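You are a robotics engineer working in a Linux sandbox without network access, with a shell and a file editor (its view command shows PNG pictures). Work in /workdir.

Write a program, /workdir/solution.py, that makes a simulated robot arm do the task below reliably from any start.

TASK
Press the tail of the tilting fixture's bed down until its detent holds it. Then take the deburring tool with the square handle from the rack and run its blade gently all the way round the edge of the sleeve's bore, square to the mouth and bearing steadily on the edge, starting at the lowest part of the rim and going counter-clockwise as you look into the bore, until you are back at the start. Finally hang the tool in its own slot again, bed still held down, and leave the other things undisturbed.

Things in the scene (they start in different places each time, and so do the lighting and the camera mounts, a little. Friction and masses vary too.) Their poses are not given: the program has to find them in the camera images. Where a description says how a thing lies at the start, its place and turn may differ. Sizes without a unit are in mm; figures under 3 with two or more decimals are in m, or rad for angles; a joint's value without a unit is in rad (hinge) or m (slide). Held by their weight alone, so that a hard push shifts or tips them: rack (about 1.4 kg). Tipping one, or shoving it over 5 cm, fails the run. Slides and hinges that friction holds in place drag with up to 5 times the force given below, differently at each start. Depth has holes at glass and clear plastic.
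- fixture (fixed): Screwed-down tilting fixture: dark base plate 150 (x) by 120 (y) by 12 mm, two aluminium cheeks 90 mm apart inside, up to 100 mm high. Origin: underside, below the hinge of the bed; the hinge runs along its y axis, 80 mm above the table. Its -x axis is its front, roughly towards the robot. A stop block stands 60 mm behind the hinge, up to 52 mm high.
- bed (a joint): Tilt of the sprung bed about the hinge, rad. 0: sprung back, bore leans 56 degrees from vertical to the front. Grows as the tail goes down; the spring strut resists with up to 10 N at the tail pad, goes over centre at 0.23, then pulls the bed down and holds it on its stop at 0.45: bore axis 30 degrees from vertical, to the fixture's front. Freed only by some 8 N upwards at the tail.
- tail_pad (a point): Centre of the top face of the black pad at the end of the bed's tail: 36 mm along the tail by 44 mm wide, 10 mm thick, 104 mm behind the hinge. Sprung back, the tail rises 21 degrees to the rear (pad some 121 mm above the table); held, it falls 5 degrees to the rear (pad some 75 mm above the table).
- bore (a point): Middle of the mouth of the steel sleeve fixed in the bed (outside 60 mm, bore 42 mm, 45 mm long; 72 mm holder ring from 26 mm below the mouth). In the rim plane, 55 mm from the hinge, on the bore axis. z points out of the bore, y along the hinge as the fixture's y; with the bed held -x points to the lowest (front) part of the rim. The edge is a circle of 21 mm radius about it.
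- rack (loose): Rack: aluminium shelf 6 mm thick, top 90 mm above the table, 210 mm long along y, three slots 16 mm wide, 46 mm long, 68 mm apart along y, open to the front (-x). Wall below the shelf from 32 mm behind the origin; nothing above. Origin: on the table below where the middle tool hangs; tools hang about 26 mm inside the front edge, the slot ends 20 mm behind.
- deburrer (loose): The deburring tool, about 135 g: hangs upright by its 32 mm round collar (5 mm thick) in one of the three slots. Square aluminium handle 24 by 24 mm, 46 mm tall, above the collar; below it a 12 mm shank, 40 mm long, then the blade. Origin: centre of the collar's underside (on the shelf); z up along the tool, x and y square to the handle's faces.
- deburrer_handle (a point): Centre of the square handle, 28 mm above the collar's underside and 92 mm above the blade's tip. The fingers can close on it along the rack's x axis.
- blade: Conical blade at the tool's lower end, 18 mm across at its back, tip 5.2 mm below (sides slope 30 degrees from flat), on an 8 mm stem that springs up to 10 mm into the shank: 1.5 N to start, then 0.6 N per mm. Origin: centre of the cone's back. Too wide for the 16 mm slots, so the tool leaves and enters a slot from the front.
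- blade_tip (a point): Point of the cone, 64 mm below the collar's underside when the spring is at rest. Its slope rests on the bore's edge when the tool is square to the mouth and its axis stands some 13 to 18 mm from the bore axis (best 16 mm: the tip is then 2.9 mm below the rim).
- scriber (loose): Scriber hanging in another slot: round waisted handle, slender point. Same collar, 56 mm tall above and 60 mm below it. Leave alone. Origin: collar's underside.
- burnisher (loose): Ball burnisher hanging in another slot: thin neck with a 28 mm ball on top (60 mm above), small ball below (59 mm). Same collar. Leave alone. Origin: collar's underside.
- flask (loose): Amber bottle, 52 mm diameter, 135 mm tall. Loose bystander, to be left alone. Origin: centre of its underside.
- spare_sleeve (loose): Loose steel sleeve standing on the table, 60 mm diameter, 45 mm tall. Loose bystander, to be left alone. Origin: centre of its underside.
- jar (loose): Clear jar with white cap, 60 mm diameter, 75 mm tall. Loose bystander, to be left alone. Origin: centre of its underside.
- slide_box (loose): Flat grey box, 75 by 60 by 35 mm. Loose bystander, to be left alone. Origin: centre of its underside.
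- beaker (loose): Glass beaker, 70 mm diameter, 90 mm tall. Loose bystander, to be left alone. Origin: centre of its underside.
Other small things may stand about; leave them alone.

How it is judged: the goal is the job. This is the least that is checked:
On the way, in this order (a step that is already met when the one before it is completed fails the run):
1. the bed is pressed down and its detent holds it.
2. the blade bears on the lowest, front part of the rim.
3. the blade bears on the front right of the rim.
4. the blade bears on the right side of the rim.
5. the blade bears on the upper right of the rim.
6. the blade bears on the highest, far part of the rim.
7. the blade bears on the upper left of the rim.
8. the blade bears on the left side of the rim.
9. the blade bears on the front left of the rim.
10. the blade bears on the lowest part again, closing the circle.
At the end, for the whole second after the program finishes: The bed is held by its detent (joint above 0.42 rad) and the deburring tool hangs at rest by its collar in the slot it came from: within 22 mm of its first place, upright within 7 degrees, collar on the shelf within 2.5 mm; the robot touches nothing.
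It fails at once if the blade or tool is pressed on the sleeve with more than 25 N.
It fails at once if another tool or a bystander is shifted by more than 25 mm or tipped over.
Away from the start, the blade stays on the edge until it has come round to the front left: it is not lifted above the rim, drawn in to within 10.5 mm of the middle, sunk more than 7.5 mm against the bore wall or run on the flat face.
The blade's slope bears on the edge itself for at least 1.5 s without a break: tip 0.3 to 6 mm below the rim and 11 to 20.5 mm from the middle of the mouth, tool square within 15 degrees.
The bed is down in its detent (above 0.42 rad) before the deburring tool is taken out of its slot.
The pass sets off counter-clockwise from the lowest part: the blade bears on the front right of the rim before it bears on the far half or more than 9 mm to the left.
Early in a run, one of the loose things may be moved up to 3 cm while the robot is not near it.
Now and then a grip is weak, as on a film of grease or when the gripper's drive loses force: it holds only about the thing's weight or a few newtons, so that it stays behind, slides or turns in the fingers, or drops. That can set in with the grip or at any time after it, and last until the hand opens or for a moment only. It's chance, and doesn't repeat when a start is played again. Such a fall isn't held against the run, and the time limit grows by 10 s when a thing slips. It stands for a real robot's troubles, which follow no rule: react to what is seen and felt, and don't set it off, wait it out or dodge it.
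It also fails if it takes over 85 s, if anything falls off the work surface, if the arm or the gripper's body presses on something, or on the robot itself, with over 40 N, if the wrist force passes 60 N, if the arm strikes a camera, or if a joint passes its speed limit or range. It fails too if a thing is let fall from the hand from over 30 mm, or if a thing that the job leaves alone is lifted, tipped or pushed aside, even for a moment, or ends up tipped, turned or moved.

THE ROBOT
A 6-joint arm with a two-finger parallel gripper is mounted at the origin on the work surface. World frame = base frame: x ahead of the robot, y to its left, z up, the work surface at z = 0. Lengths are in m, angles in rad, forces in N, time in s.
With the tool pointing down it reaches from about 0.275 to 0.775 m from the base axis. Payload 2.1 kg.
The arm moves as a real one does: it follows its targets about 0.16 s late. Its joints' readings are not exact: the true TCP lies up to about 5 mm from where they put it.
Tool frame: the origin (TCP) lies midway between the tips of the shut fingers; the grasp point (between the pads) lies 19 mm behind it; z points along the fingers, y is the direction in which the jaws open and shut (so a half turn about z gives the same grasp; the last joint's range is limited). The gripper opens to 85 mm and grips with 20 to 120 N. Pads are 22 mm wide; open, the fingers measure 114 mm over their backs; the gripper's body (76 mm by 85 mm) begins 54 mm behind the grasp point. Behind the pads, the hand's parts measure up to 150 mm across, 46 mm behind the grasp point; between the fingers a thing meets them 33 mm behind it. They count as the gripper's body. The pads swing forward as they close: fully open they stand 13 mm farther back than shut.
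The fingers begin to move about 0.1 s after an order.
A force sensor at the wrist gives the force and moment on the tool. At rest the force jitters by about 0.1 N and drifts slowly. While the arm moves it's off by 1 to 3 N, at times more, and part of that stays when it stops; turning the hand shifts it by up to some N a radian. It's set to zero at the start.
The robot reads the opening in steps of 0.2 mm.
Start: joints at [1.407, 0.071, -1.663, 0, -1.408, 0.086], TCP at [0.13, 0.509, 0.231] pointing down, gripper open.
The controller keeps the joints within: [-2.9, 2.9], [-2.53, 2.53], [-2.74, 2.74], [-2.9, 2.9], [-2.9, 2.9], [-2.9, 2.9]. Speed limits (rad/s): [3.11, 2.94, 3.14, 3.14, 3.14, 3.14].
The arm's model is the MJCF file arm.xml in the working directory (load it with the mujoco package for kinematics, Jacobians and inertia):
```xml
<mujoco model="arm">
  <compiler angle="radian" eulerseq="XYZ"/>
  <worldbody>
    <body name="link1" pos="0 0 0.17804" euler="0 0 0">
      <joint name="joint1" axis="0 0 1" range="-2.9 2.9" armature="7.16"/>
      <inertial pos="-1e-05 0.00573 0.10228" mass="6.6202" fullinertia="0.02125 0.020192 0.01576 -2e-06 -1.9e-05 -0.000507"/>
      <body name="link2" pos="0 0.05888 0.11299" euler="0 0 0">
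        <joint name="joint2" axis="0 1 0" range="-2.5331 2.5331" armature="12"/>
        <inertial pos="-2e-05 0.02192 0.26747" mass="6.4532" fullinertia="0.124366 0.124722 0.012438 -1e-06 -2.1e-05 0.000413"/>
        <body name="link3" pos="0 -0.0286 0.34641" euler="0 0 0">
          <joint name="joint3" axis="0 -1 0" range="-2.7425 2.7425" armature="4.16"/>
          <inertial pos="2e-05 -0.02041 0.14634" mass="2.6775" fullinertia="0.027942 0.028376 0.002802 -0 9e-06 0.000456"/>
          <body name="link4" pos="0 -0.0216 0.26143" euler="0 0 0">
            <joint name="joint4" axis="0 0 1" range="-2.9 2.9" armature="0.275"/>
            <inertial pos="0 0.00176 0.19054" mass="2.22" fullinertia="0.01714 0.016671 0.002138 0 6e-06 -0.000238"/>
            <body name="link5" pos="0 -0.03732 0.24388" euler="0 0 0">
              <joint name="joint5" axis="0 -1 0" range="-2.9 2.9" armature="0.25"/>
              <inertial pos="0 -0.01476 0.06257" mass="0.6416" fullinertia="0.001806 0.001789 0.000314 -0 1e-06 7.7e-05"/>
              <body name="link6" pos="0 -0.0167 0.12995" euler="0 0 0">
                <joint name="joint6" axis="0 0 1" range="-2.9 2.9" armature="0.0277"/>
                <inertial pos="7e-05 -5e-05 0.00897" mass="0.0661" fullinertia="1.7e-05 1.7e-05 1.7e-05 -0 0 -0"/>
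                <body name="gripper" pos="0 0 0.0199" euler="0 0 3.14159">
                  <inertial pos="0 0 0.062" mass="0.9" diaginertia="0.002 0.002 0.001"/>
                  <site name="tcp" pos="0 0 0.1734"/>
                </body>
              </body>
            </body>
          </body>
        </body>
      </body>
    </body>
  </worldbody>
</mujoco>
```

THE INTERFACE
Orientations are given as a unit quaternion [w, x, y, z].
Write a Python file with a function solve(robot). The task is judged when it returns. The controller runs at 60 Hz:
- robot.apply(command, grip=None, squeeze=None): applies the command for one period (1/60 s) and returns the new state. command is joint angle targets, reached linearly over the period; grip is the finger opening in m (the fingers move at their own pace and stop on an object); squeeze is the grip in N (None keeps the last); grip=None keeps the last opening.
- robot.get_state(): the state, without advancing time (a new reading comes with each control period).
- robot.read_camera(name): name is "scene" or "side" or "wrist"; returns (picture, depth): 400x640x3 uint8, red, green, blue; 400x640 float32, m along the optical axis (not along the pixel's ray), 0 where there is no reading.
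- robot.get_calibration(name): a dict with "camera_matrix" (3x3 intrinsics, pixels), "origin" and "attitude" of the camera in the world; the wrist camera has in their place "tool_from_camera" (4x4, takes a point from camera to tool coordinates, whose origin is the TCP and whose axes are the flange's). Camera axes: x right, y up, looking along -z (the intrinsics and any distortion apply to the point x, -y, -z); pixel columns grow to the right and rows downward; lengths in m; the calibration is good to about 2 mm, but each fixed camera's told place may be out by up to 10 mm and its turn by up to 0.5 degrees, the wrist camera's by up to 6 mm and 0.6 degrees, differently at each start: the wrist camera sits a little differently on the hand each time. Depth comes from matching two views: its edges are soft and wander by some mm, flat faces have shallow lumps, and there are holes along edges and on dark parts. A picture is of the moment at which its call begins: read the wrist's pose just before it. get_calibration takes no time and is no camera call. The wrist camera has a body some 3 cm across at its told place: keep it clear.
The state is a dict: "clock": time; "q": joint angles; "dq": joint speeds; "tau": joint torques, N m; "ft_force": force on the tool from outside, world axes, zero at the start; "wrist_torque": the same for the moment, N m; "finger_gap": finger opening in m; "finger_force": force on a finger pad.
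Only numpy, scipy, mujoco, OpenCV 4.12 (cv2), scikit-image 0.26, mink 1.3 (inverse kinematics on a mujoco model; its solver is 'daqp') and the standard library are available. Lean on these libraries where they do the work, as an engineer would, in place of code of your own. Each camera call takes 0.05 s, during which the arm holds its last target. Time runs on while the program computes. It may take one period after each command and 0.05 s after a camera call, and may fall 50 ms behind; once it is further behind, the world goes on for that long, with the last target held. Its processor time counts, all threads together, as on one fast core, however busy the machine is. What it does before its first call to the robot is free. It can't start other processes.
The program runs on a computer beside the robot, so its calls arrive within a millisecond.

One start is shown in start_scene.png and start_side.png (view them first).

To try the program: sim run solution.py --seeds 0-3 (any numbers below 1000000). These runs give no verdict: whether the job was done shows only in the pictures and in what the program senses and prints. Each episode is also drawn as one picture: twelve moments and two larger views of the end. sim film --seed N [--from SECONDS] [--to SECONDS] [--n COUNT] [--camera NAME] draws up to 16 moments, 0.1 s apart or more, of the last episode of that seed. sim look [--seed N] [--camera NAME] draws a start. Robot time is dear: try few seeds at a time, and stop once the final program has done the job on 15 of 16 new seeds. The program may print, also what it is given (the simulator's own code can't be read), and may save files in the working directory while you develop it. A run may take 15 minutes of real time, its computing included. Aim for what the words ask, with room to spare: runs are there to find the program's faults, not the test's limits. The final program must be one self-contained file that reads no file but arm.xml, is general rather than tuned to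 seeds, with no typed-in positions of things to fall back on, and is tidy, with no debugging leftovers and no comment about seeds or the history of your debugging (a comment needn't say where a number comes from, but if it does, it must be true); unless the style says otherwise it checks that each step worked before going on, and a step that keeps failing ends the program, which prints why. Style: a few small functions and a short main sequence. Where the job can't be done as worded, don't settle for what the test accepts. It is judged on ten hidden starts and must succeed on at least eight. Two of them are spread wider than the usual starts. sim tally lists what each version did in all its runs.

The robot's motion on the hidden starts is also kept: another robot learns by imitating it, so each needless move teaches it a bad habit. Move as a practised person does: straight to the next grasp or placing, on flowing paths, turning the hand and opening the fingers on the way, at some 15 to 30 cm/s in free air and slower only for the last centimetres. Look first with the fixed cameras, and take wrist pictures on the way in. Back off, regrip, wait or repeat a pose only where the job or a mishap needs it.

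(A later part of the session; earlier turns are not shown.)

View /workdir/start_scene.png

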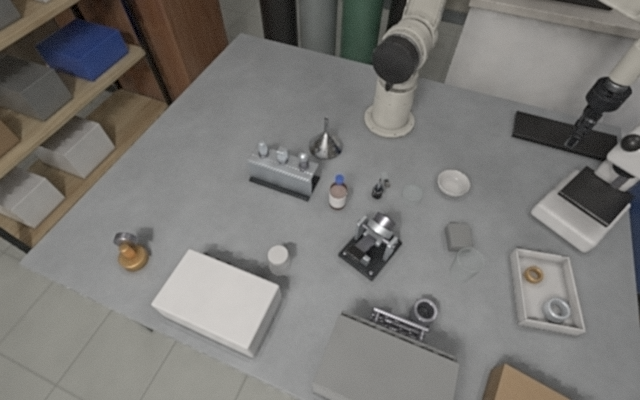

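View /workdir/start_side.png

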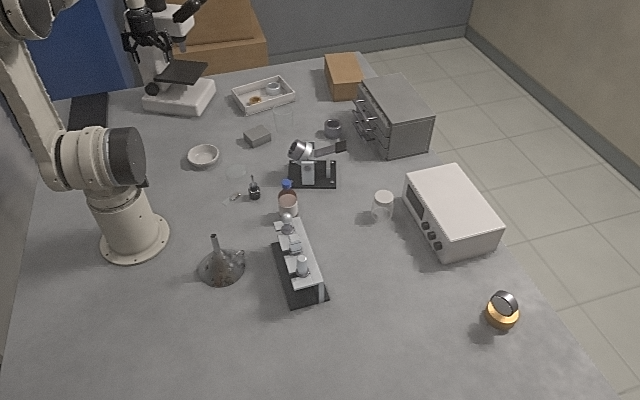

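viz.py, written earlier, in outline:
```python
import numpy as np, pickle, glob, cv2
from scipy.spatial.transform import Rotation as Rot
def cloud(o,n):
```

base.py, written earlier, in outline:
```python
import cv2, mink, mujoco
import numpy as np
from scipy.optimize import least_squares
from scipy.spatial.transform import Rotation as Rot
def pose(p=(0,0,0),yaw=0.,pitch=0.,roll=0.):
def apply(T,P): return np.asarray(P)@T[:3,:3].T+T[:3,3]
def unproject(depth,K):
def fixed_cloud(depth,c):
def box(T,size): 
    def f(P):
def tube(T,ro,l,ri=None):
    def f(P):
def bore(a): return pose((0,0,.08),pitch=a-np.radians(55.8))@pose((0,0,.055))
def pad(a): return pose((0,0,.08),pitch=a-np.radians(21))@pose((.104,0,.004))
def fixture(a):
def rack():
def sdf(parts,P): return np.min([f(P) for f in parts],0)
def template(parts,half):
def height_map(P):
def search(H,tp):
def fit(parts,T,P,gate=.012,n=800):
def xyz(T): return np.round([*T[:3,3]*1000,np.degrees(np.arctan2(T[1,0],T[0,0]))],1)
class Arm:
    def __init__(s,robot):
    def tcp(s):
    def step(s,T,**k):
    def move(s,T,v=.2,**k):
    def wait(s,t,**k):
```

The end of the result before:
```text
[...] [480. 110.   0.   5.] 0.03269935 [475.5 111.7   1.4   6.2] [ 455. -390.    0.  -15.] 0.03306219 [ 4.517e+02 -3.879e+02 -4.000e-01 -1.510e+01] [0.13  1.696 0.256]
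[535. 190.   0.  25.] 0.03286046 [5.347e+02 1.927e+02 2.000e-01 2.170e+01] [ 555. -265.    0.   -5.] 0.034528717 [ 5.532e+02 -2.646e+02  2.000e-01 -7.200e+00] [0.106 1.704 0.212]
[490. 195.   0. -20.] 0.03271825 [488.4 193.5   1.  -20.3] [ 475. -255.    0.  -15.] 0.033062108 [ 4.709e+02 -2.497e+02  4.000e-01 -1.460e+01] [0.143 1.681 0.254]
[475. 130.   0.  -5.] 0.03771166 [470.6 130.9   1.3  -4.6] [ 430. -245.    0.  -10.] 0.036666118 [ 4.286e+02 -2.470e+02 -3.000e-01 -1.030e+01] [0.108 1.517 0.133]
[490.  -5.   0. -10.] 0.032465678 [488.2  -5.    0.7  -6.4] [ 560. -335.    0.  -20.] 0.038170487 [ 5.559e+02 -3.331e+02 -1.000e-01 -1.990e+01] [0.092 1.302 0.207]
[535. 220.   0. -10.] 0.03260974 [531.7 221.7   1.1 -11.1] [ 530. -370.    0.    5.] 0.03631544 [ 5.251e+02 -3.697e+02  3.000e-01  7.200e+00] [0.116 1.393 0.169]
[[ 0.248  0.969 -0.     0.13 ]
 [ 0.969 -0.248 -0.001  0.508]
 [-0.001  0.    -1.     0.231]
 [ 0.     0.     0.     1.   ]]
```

```bash
cd /workdir; cat > t2.py <<'E'
from viz import *
fs=sorted(glob.glob('d/cap*'));ims=[]
for f in fs[:4]:
    o=pickle.load(open(f,'rb'))
    P=np.vstack([cloud(o,n)[0] for n in ['scene','side']]);im=top(P,-.1,.9,-.7,.9,.002,zmax=.4,r=1)
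    for x in np.arange(0,.9,.1): cv2.line(im,(0,int((.9-x)/.002)),(800,int((.9-x)/.002)),(90,90,90))
    for y in np.arange(-.6,.9,.1): cv2.line(im,(int((.9-y)/.002),0),(int((.9-y)/.002),500),(90,90,90))
    ims.append(im)
cv2.imwrite('pics/b.png',np.vstack([np.hstack(ims[i:i+2]) for i in range(0,4,2)]))
E
python t2.py
```

View /workdir/pics/b.png

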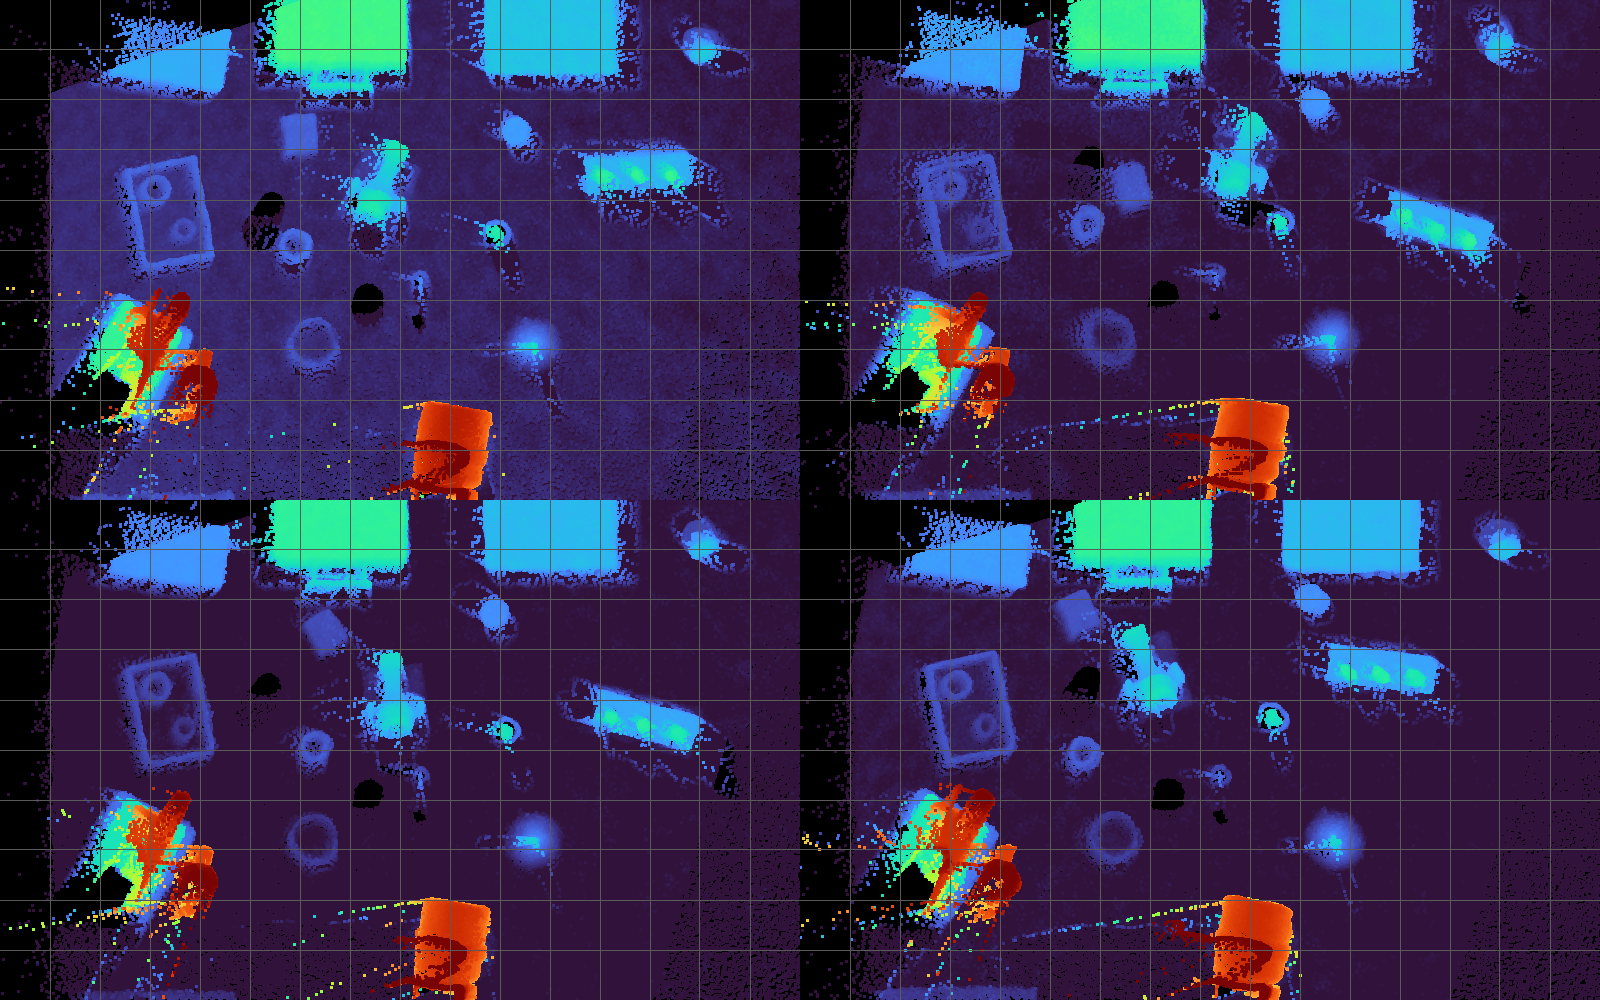

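```bash
cd /workdir; cat > ex1.py <<'E'
import sys; sys.path.insert(0,'/workdir')
exec(open('/workdir/base.py').read())
import pickle,os
tf=template(fixture(0),28);tr=template(rack(),28)
DOWN=pose(yaw=np.pi/2,roll=np.pi)
def solve(robot):
    P=np.vstack([fixed_cloud(robot.read_camera(n)[1],robot.get_calibration(n)) for n in ('scene','side')]);H=height_map(P)
    F=fit(fixture(0),search(H,tf)[0],P);R=fit(rack(),search(H,tr)[0],P);F[2,3]=R[2,3]=0
    print(xyz(F),xyz(R))
    a=Arm(robot);o=dict(F=F,R=R,v={});V=o['v']
    V['start']=a.look()
    a.move(pose((.3,.3,.25))@DOWN,grip=0,squeeze=40)
    a.move(F@pose((.07,.02,.22))@DOWN);V['f0m']=a.look();a.wait(.4);V['f0']=a.look()
    a.move(F@pose((.097,0,.15))@DOWN);a.wait(.4);V['f1']=a.look()
    f0=a.state['ft_force'][2]
    for i in range(200):
        a.step(F@pose((.097+.007*i/170,0,.15-i*.0005))@DOWN)
        if a.state['ft_force'][2]-f0>20 or a.T[2,3]<.072:break
    a.wait(.3);V['f2']=a.look()
    a.move(F@pose((.1,0,.18))@DOWN)
    a.move(F@pose((0,0,.22))@DOWN,grip=.06);a.wait(.4);V['f3']=a.look()
    a.move(F@bore(.45)@pose((0,0,.11))@DOWN);a.wait(.4);V['f4']=a.look()
    a.move(R@pose((0,.05,.25))@DOWN);a.wait(.4);V['r0']=a.look()
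    a.move(R@pose((0,0,.2))@DOWN);a.wait(.4);V['r1']=a.look()
    o['log']=a.log
    pickle.dump(o,open('d/ex1_%d_%d.pkl'%(F[0,3]*1000,F[1,3]*1000),'wb'))
E
sim run ex1.py --seeds 0-1; ls d pics
```

```text
seed 0: ran (15.55 s, 0.67 s of it while the program computed)
  peaks (forces smoothed over 0.04 s; joint_speed as a share of its limit): {'wrist_N': 49.41, 'joint_speed': 0.61}
  printed:
    [503.3 147.3   0.  -20.8] [ 551.  -371.     0.     3.4]
seed 1: ran (15.16 s, 0.94 s of it while the program computed)
  peaks (forces smoothed over 0.04 s; joint_speed as a share of its limit): {'wrist_N': 42.8, 'joint_speed': 0.82}
  printed:
    [533.  192.5   0.   21.9] [ 552.6 -264.7    0.    -6.9]
seed 0 drawn, picture: /workdir/pics/film_10_0.png
seed 1 drawn, picture: /workdir/pics/film_10_1.png
2 run
d:
cap0_1178.pkl
cap1_1375.pkl
cap2_1377.pkl
cap3_1376.pkl
cap4_1380.pkl
cap5_2130.pkl
cap6_2127.pkl
cap7_2133.pkl
ex1_503_147.pkl
ex1_532_192.pkl

pics:
a.png
b.png
film_10_0.png
film_10_1.png
look_1.png
look_2.png
look_3.png
look_4.png
```

```bash
cd /workdir; cat > t3.py <<'E'
from base import *
import pickle,glob
np.set_printoptions(precision=2,suppress=True,linewidth=200)
for k,f in enumerate(sorted(glob.glob('d/ex1*'))):
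    o=pickle.load(open(f,'rb'));V=o['v'];rows=[]
    for n in ['f0m','f1','f2','f3','f4','r0','r1']:
        v=V[n];d=cv2.applyColorMap(np.clip((v['d']-.1)/.3*255,0,255).astype(np.uint8),cv2.COLORMAP_TURBO);d[v['d']==0]=0
        rows.append(np.hstack([v['im'][...,::-1],d]))
    cv2.imwrite('pics/w%da.png'%k,np.vstack(rows[:4]));cv2.imwrite('pics/w%db.png'%k,np.vstack(rows[4:]))
    print(V['f0']['cal'])
    if k==0:
      for T,M,s in o['log'][::6]: print('%.2f'%s['clock'],T[:3,3]*1e3,(M-T)[:3,3]*1e3,s['ft_force'],s['wrist_torque'],'%.4f'%s['finger_gap'],s['q'][5].round(2))
E
python t3.py
```

View /workdir/pics/w0a.png

View /workdir/pics/w0b.png

View /workdir/pics/film_10_0.png

```text
{'camera_matrix': array([[422.86,   0.  , 321.74],
       [  0.  , 422.86, 204.9 ],
       [  0.  ,   0.  ,   1.  ]]), 'tool_from_camera': array([[-0.  ,  0.95,  0.32,  0.08],
       [ 1.  , -0.  ,  0.  , -0.03],
       [ 0.  ,  0.32, -0.95, -0.14],
       [ 0.  ,  0.  ,  0.  ,  1.  ]])}
0.83 [130.23 508.37 230.87] [-0.   -0.   -0.01] [-0.01 -0.02  0.06] [ 0.  0. -0.] 0.0854 0.09
0.93 [131.22 507.15 230.98] [-0.99  1.22 -0.14] [-0.01  0.11 -0.26] [0.01 0.   0.  ] 0.0840 0.09
1.03 [135.85 501.47 231.5 ] [-5.21  6.27 -0.87] [-0.19  0.58  0.17] [0.02 0.02 0.  ] 0.0710 0.08
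1.13 [145.63 489.46 232.6 ] [-11.86  14.2   -2.16] [-0.37  0.98 -0.32] [0.04 0.04 0.  ] 0.0567 0.07
1.23 [160.78 470.87 234.31] [-19.24  23.25  -3.04] [-0.63  0.9  -0.32] [ 0.04  0.04 -0.  ] 0.0414 0.04
1.33 [180.49 446.68 236.53] [-26.1   31.92  -3.54] [-1.4   0.92 -0.41] [ 0.05  0.04 -0.01] 0.0255 -0.01
1.43 [203.22 418.78 239.09] [-31.17  38.48  -3.81] [-0.26 -0.02 -0.47] [ 0.04  0.03 -0.  ] 0.0098 -0.08
1.53 [227.   389.59 241.77] [-33.58  41.9   -3.7 ] [-0.94  0.97 -0.47] [0.02 0.03 0.  ] 0.0000 -0.17
1.63 [249.73 361.69 244.34] [-33.03  41.64  -3.25] [-0.05  0.2   0.81] [ 0.  0. -0.] 0.0000 -0.27
1.73 [269.44 337.51 246.56] [-29.59  37.71  -2.59] [ 0.62  0.54 -0.07] [-0.01 -0.    0.  ] 0.0000 -0.38
1.83 [284.59 318.91 248.26] [-23.81  30.59  -1.85] [ 0.08 -0.06 -0.02] [-0.02 -0.01 -0.  ] 0.0000 -0.48
1.93 [294.38 306.9  249.37] [-16.52  21.4   -1.09] [ 0.87 -0.31  0.26] [-0.04 -0.02 -0.  ] 0.0000 -0.56
2.03 [299.01 301.22 249.89] [-9.06 11.87 -0.42] [ 0.76 -0.17  0.07] [-0.04 -0.02 -0.  ] 0.0000 -0.62
2.13 [300. 300. 250.] [-3.1   4.22  0.08] [-0.01 -0.28  0.12] [-0.03 -0.02 -0.  ] 0.0000 -0.66
2.23 [300.37 299.79 249.96] [-0.95  1.14  0.23] [-0.26  0.1  -0.06] [-0.01 -0.    0.  ] 0.0000 -0.67
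2.33 [303.57 297.94 249.61] [-3.7   2.38  0.54] [-0.4   0.6  -0.09] [ 0.02  0.02 -0.01] 0.0000 -0.68
2.43 [311.87 293.17 248.71] [-10.35   5.59   0.99] [-0.71  0.48 -0.31] [0.02 0.05 0.  ] 0.0000 -0.68
2.53 [326.31 284.85 247.14] [-18.45  10.33   1.93] [-1.84  0.39  0.15] [ 0.03  0.05 -0.  ] 0.0000 -0.69
2.63 [346.93 272.98 244.9 ] [-26.84  15.54   3.05] [-0.85  0.37  0.  ] [ 0.02  0.04 -0.  ] 0.0000 -0.71
2.73 [372.95 257.99 242.07] [-34.99  20.37   4.01] [-0.35  0.99 -0.87] [0.02 0.05 0.01] 0.0000 -0.73
2.83 [402.98 240.7  238.8 ] [-41.55  24.36   4.92] [-0.51  1.05 -0.03] [ 0.02  0.04 -0.  ] 0.0000 -0.76
2.93 [435.21 222.14 235.3 ] [-45.74  26.9    5.49] [-0.39  0.81  0.15] [ 0.02  0.03 -0.  ] 0.0000 -0.79
3.03 [467.61 203.49 231.77] [-47.13  27.68   5.67] [ 0.07 -0.36  1.21] [ 0.02 -0.   -0.  ] 0.0000 -0.81
3.13 [498.14 185.91 228.45] [-45.6   26.63   5.35] [-0.25  0.2  -0.05] [-0.  0. -0.] 0.0000 -0.84
3.23 [524.94 170.48 225.54] [-41.32  23.83   4.54] [ 0.57 -0.46 -0.46] [-0.01 -0.01 -0.  ] 0.0000 -0.86
3.33 [546.53 158.04 223.19] [-34.69  19.59   3.33] [ 0.62 -0.58 -0.6 ] [-0.01 -0.03 -0.  ] 0.0000 -0.87
3.43 [562.02 149.12 221.5 ] [-26.35  14.46   1.89] [ 0.28 -0.07  0.55] [-0.02 -0.04 -0.  ] 0.0000 -0.88
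3.53 [571.3  143.78 220.5 ] [-17.16   9.12   0.43] [ 1.03 -0.11 -0.93] [-0.03 -0.05 -0.  ] 0.0000 -0.89
3.63 [575.23 141.52 220.07] [-9.04  4.19 -0.76] [ 0.13 -0.36 -0.96] [-0.03 -0.04 -0.01] 0.0000 -0.89
3.73 [575.86 141.15 220.  ] [-3.4   1.18 -0.97] [ 0.34 -0.1  -0.25] [-0.01 -0.03 -0.  ] 0.0000 -0.89
3.88 [575.86 141.15 220.  ] [-0.74  0.5   0.2 ] [ 0.07  0.01 -0.07] [ 0.   -0.01 -0.  ] 0.0000 -0.89
3.98 [575.86 141.15 220.  ] [-0.39  0.61  0.7 ] [-0.14  0.14  0.01] [-0. -0. -0.] 0.0000 -0.89
4.08 [575.86 141.15 220.  ] [-0.24  0.56  0.64] [-0.14  0.11 -0.03] [-0.  0.  0.] 0.0000 -0.89
4.18 [575.86 141.15 220.  ] [-0.17  0.36  0.35] [-0.06  0.08 -0.14] [ 0.01  0.   -0.  ] 0.0000 -0.89
4.33 [577.95 137.89 211.93] [-2.18  3.36  8.12] [-0.12  0.31  0.02] [0.01 0.   0.  ] 0.0000 -0.89
4.43 [585.67 125.86 182.15] [-7.26 13.89 34.05] [-0.64  0.98  1.87] [ 0.05  0.02 -0.  ] 0.0000 -0.9
4.53 [592.69 114.91 155.05] [-8.35 16.85 41.12] [0.37 1.27 0.49] [ 0.03  0.   -0.01] 0.0000 -0.91
4.63 [594.   112.87 150.  ] [-4.41  7.32 18.23] [ 0.95 -0.21 -1.5 ] [-0.03 -0.03  0.  ] 0.0000 -0.93
4.73 [594.   112.87 150.  ] [-2.25  0.7   2.5 ] [ 0.39 -0.71 -1.13] [-0.04 -0.01 -0.01] 0.0000 -0.94
4.83 [594.   112.87 150.  ] [-0.5   0.04  0.53] [ 0.05  0.17 -0.08] [ 0.01 -0.01 -0.  ] 0.0000 -0.94
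4.93 [594.   112.87 150.  ] [0.26 0.24 0.95] [0.12 0.28 0.02] [-0.   -0.01  0.  ] 0.0000 -0.94
5.08 [594.   112.87 150.  ] [0.23 0.24 0.78] [-0.02  0.1  -0.1 ] [-0.  0. -0.] 0.0000 -0.94
5.18 [594.23 112.78 147.  ] [0.05 0.33 3.61] [-0.06 -0.04 -0.03] [-0.  0. -0.] 0.0000 -0.95
5.28 [594.46 112.7  144.  ] [0.08 0.49 5.23] [ 0.19 -0.07  0.13] [ 0. -0.  0.] 0.0000 -0.95
5.38 [594.69 112.61 141.  ] [-0.18  0.57  5.01] [0.05 0.28 0.18] [-0. -0. -0.] 0.0000 -0.95
5.48 [594.92 112.52 138.  ] [-0.38  0.55  4.52] [-0.02 -0.07  0.08] [ 0.   -0.01 -0.  ] 0.0000 -0.95
5.58 [595.15 112.43 135.  ] [-0.39  0.41  4.36] [-0.07  0.09  0.24] [ 0. -0. -0.] 0.0000 -0.95
5.68 [595.38 112.35 132.  ] [-0.36  0.28  4.34] [0.27 0.18 0.36] [-0. -0. -0.] 0.0000 -0.95
5.78 [595.62 112.26 129.  ] [-0.33  0.22  4.36] [ 0.15 -0.18  0.28] [ 0.01 -0.   -0.  ] 0.0000 -0.95
5.88 [595.85 112.17 126.  ] [-0.34  0.18  4.34] [ 0.17 -0.13  0.38] [-0. -0.  0.] 0.0000 -0.95
5.98 [596.08 112.08 123.  ] [-0.33  0.16  4.34] [0.18 0.21 0.34] [ 0.01  0.   -0.01] 0.0000 -0.95
6.08 [596.31 111.99 120.  ] [-0.33  0.15  4.34] [ 0.08  0.4  -0.12] [ 0.01 -0.   -0.  ] 0.0000 -0.95
6.18 [596.54 111.91 117.  ] [-0.07  0.06  4.77] [-0.95 -0.04  8.91] [-0.04  0.14 -0.01] -0.0000 -0.95
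6.28 [596.77 111.82 114.  ] [ 0.45 -0.1   5.67] [-0.36 -1.73  9.02] [-0.37 -0.04 -0.02] -0.0000 -0.95
6.38 [597.   111.73 111.  ] [ 1.07 -0.34  5.94] [ 2.76 -2.78  8.92] [-0.57 -0.57 -0.01] 0.0000 -0.95
6.48 [597.23 111.64 108.  ] [ 1.52 -0.52  6.09] [ 4.4  -2.87  7.91] [-0.52 -0.84 -0.  ] 0.0000 -0.95
6.58 [597.46 111.56 105.  ] [ 1.42 -0.46  5.93] [ 3.25 -1.34  6.32] [-0.28 -0.7   0.01] 0.0000 -0.95
6.68 [597.69 111.47 102.  ] [ 1.07 -0.4   5.57] [ 3.26 -0.67  4.72] [-0.16 -0.57  0.  ] 0.0000 -0.95
6.78 [597.93 111.38  99.  ] [ 0.46 -0.29  5.08] [ 1.65 -0.58  2.8 ] [-0.11 -0.36  0.  ] 0.0000 -0.95
6.88 [598.16 111.29  96.  ] [-0.34 -0.09  4.33] [0.77 0.02 1.22] [-0.03 -0.11 -0.  ] 0.0000 -0.95
6.98 [598.39 111.2   93.  ] [-0.74  0.04  3.9 ] [-0.    0.16  0.25] [ 0.01  0.   -0.01] 0.0000 -0.95
7.08 [598.62 111.12  90.  ] [-0.61  0.09  4.  ] [0.13 0.15 0.22] [0.   0.   0.01] 0.0000 -0.95
7.18 [598.85 111.03  87.  ] [-0.46  0.1   4.18] [-0.07  0.31  0.33] [-0. -0.  0.] 0.0000 -0.95
7.28 [599.08 110.94  84.  ] [-0.41  0.11  4.26] [0.21 0.09 0.02] [-0.   -0.01 -0.  ] 0.0000 -0.95
7.38 [599.31 110.85  81.  ] [-0.39  0.11  4.29] [0.08 0.04 0.23] [-0.   -0.01 -0.  ] 0.0000 -0.95
7.48 [599.54 110.77  78.  ] [-0.35  0.12  4.33] [0.18 0.21 0.06] [ 0.   -0.01 -0.  ] 0.0000 -0.95
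7.58 [599.77 110.68  75.  ] [-0.35  0.12  4.32] [0.37 0.15 0.04] [-0. -0.  0.] 0.0000 -0.95
7.68 [599.89 110.63  73.5 ] [-0.29  0.15  4.71] [-10.13   0.77  34.31] [0.17 2.11 0.01] 0.0000 -0.95
7.78 [599.89 110.63  73.5 ] [-0.21  0.17  4.57] [-15.25   0.2   44.98] [0.07 3.17 0.02] 0.0000 -0.95
7.88 [599.89 110.63  73.5 ] [-0.17  0.18  4.55] [-17.    -0.52  46.  ] [-0.04  3.5   0.02] 0.0000 -0.95
8.03 [599.86 110.64  74.33] [-0.14  0.18  3.7 ] [-17.63  -0.66  46.2 ] [-0.08  3.62  0.01] 0.0000 -0.95
8.13 [599.42 110.81  89.53] [  0.28  -0.01 -11.36] [-14.22  -0.45  37.39] [-0.05  2.94  0.01] 0.0000 -0.95
8.23 [598.44 111.18 123.53] [ -0.15  -0.71 -41.06] [ 0.06  0.07 -1.9 ] [-0.01 -0.01  0.  ] 0.0000 -0.95
8.33 [597.4  111.58 159.32] [ -0.97  -1.55 -54.01] [ 0.06 -1.13 -0.94] [-0.01 -0.    0.  ] 0.0000 -0.95
8.43 [596.86 111.79 178.13] [  0.77  -1.15 -37.73] [-0.61 -0.55  0.8 ] [-0.01 -0.01 -0.  ] 0.0000 -0.95
8.53 [596.6  111.88 180.09] [  1.9   -0.52 -12.74] [0.14 0.61 1.38] [ 0.01 -0.01  0.  ] 0.0000 -0.95
8.63 [587.13 115.48 184.14] [10.23 -3.94 -7.36] [ 0.64 -0.6   0.26] [-0.01 -0.03 -0.  ] 0.0036 -0.95
8.73 [560.9  125.44 195.36] [ 29.29 -11.99 -16.32] [ 2.13 -0.36 -0.16] [-0.03 -0.11  0.  ] 0.0183 -0.94
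8.83 [529.05 137.54 208.99] [ 41.22 -17.17 -23.09] [ 0.94 -0.29 -1.4 ] [-0.03 -0.07  0.  ] 0.0333 -0.92
8.93 [507.88 145.58 218.05] [ 34.62 -13.95 -18.24] [-1.51  0.14  0.39] [0.   0.02 0.  ] 0.0481 -0.89
9.03 [503.32 147.31 220.  ] [15.61 -5.4  -6.47] [-1.17 -0.04  1.91] [ 0.04  0.09 -0.  ] 0.0597 -0.86
9.13 [503.32 147.31 220.  ] [ 4.35 -0.43  0.09] [-0.62  0.32  0.93] [0.03 0.05 0.  ] 0.0599 -0.84
9.23 [503.32 147.31 220.  ] [ 1.4   0.04 -0.22] [-0.1   0.15 -0.27] [0. 0. 0.] 0.0599 -0.84
9.33 [503.32 147.31 220.  ] [ 0.5  -0.31 -1.35] [ 0.27  0.11 -0.12] [ 0.01 -0.01  0.  ] 0.0599 -0.84
9.43 [503.32 147.31 220.  ] [ 0.21 -0.43 -1.61] [0.25 0.06 0.07] [ 0. -0. -0.] 0.0599 -0.84
9.58 [499.22 148.87 220.15] [ 4.03 -2.01 -1.51] [0.55 0.04 0.15] [ 0.   -0.02  0.  ] 0.0599 -0.84
9.68 [480.53 155.97 220.85] [21.21 -9.25 -3.18] [ 2.38 -0.76  0.49] [-0.04 -0.12  0.01] 0.0599 -0.82
9.78 [453.27 166.32 221.86] [ 36.33 -17.41  -6.2 ] [ 2.35 -0.66 -0.26] [-0.03 -0.09  0.  ] 0.0599 -0.73
9.88 [432.3  174.28 222.64] [ 32.54 -17.95  -4.41] [-0.26 -0.43 -0.07] [0.06 0.15 0.  ] 0.0599 -0.56
9.98 [426.18 176.61 222.87] [13.97 -8.78 -0.23] [-2.9   1.47 -0.48] [ 0.13  0.35 -0.01] 0.0599 -0.38
10.08 [426.15 176.62 222.87] [1.23 0.16 1.6 ] [-1.37  1.17 -0.11] [0.16 0.39 0.01] 0.0599 -0.27
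10.18 [426.15 176.62 222.87] [-0.86  1.85  1.32] [-0.25  0.45 -0.08] [0.13 0.31 0.01] 0.0599 -0.23
10.28 [426.15 176.62 222.87] [-0.08  0.36  0.31] [ 0.12 -0.13 -0.08] [ 0.1   0.29 -0.  ] 0.0599 -0.22
10.38 [426.15 176.62 222.87] [ 0.34 -0.57 -0.32] [ 0.05  0.02 -0.  ] [ 0.11  0.3  -0.  ] 0.0599 -0.21
10.53 [426.2  176.45 222.88] [ 0.33 -0.74 -0.65] [0.15 0.16 0.07] [ 0.12  0.3  -0.  ] 0.0599 -0.21
10.63 [426.56 174.96 222.96] [-0.06  0.7  -0.76] [0.19 0.01 0.1 ] [0.12 0.31 0.  ] 0.0599 -0.21
10.73 [427.56 170.88 223.18] [-0.86  4.35 -0.56] [0.14 0.21 0.06] [0.13 0.3  0.01] 0.0599 -0.22
10.83 [429.42 163.29 223.6 ] [-2.22  9.25 -0.78] [-0.18  0.3  -0.13] [0.14 0.31 0.01] 0.0599 -0.23
10.93 [432.28 151.63 224.23] [-3.64 14.84 -1.03] [ 0.08  0.13 -0.36] [0.15 0.31 0.01] 0.0599 -0.26
11.03 [436.2  135.61 225.11] [-5.15 21.04 -1.34] [0.11 0.19 0.13] [0.14 0.3  0.01] 0.0599 -0.31
11.13 [441.2  115.21 226.22] [-6.71 27.52 -1.67] [-0.35  0.3   0.13] [0.13 0.3  0.02] 0.0599 -0.38
11.23 [447.21  90.65 227.56] [-8.56 33.55 -2.56] [-0.49  1.28  0.03] [0.13 0.3  0.01] 0.0599 -0.47
11.33 [454.15  62.34 229.1 ] [-10.09  39.23  -2.98] [-0.78  0.42 -0.18] [0.12 0.28 0.02] 0.0599 -0.59
11.43 [461.86  30.84 230.82] [-11.17  44.29  -2.67] [ 0.04 -0.11 -1.22] [0.12 0.26 0.  ] 0.0599 -0.73
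11.53 [470.19  -3.14 232.67] [-11.8   48.42  -2.03] [-0.25 -0.04 -0.47] [0.1  0.23 0.01] 0.0599 -0.88
11.63 [478.92 -38.81 234.61] [-12.33  51.25  -1.77] [-0.19 -0.21  1.18] [ 0.09  0.22 -0.  ] 0.0599 -1.04
11.73 [487.86 -75.29 236.6 ] [-12.77  52.71  -1.69] [ 0.84 -0.62  0.41] [0.07 0.2  0.  ] 0.0599 -1.2
11.83 [ 496.78 -111.69  238.59] [-12.91  52.89  -1.6 ] [-0.75 -0.33 -0.06] [ 0.06  0.18 -0.  ] 0.0599 -1.36
11.93 [ 505.46 -147.13  240.52] [-12.77  51.83  -1.6 ] [ 1.18 -0.78  0.1 ] [0.05 0.15 0.  ] 0.0599 -1.5
12.03 [ 513.69 -180.75  242.35] [-12.33  49.56  -1.62] [-0.36 -0.68 -0.65] [ 0.04  0.13 -0.01] 0.0599 -1.62
12.13 [ 521.29 -211.77  244.04] [-11.58  46.15  -1.68] [ 0.18 -0.17 -0.44] [0.02 0.11 0.  ] 0.0599 -1.72
12.23 [ 528.08 -239.49  245.55] [-10.6   41.71  -1.72] [-0.15  0.06  0.41] [ 0.01  0.09 -0.01] 0.0599 -1.81
12.33 [ 533.93 -263.38  246.85] [-9.37 36.39 -1.76] [0.12 0.23 0.53] [-0.01  0.06 -0.01] 0.0599 -1.89
12.43 [ 538.75 -283.06  247.93] [-7.96 30.51 -1.76] [-0.48  0.16  0.41] [-0.01  0.04 -0.  ] 0.0599 -1.94
12.53 [ 542.5  -298.35  248.76] [-6.34 24.54 -1.82] [-0.21  1.08  0.5 ] [-0.01  0.03 -0.01] 0.0599 -1.99
12.63 [ 545.18 -309.3   249.36] [-4.85 18.18 -1.74] [-0.49  0.16  0.55] [-0.01  0.03 -0.  ] 0.0599 -2.03
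12.73 [ 546.89 -316.26  249.74] [-3.43 12.14 -1.6 ] [-0.31 -0.46  0.28] [-0.02  0.02 -0.01] 0.0599 -2.05
12.83 [ 547.76 -319.83  249.93] [-2.16  6.88 -1.39] [-0.44 -0.13  0.34] [-0.03 -0.01 -0.  ] 0.0599 -2.07
12.93 [ 548.05 -321.01  250.  ] [-1.2   3.01 -0.89] [-0.14 -0.18 -0.05] [-0.02  0.    0.  ] 0.0599 -2.08
13.03 [ 548.07 -321.09  250.  ] [-0.44  1.07 -0.23] [-0.09 -0.02  0.15] [-0.01  0.   -0.  ] 0.0599 -2.09
13.13 [ 548.07 -321.09  250.  ] [-0.12  0.57  0.33] [-0.23  0.23  0.19] [ 0.    0.01 -0.01] 0.0599 -2.09
13.23 [ 548.07 -321.09  250.  ] [0.01 0.42 0.61] [-0.19  0.26  0.04] [ 0.    0.01 -0.  ] 0.0599 -2.09
13.33 [ 548.07 -321.09  250.  ] [0.05 0.33 0.49] [-0.33  0.2  -0.01] [-0.    0.01 -0.01] 0.0599 -2.09
13.48 [ 548.09 -321.46  249.63] [-0.    0.53  0.57] [-0.47  0.34  0.05] [0.   0.01 0.  ] 0.0599 -2.09
13.58 [ 548.9  -335.32  235.75] [-0.89 13.88 14.  ] [-0.54  0.96  0.58] [0.05 0.03 0.  ] 0.0599 -2.09
13.68 [ 550.38 -360.53  210.49] [-0.55 30.56 32.46] [0.26 1.66 1.71] [0.1  0.01 0.  ] 0.0599 -2.1
13.78 [ 551.   -370.96  200.05] [-0.16 21.29 23.1 ] [-0.13 -0.48  0.71] [-0.02 -0.01  0.  ] 0.0599 -2.13
13.88 [ 551.   -371.01  200.  ] [-1.65  5.68  3.79] [-0.88 -1.56 -1.63] [-0.08  0.01 -0.  ] 0.0599 -2.14
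13.98 [ 551.   -371.01  200.  ] [-1.7   0.95 -1.57] [-0.57 -0.18 -0.16] [-0.02  0.02 -0.  ] 0.0599 -2.15
14.08 [ 551.   -371.01  200.  ] [-0.4   0.18  0.14] [-0.33  0.22  0.45] [-0.    0.01  0.  ] 0.0599 -2.15
14.18 [ 551.   -371.01  200.  ] [0.1  0.11 1.07] [-0.25  0.23  0.23] [0.   0.01 0.  ] 0.0599 -2.15
{'camera_matrix': array([[422.86,   0.  , 321.74],
       [  0.  , 422.86, 204.9 ],
       [  0.  ,   0.  ,   1.  ]]), 'tool_from_camera': array([[-0.  ,  0.95,  0.32,  0.08],
       [ 1.  , -0.  ,  0.  , -0.03],
       [ 0.  ,  0.32, -0.95, -0.14],
       [ 0.  ,  0.  ,  0.  ,  1.  ]])}
```

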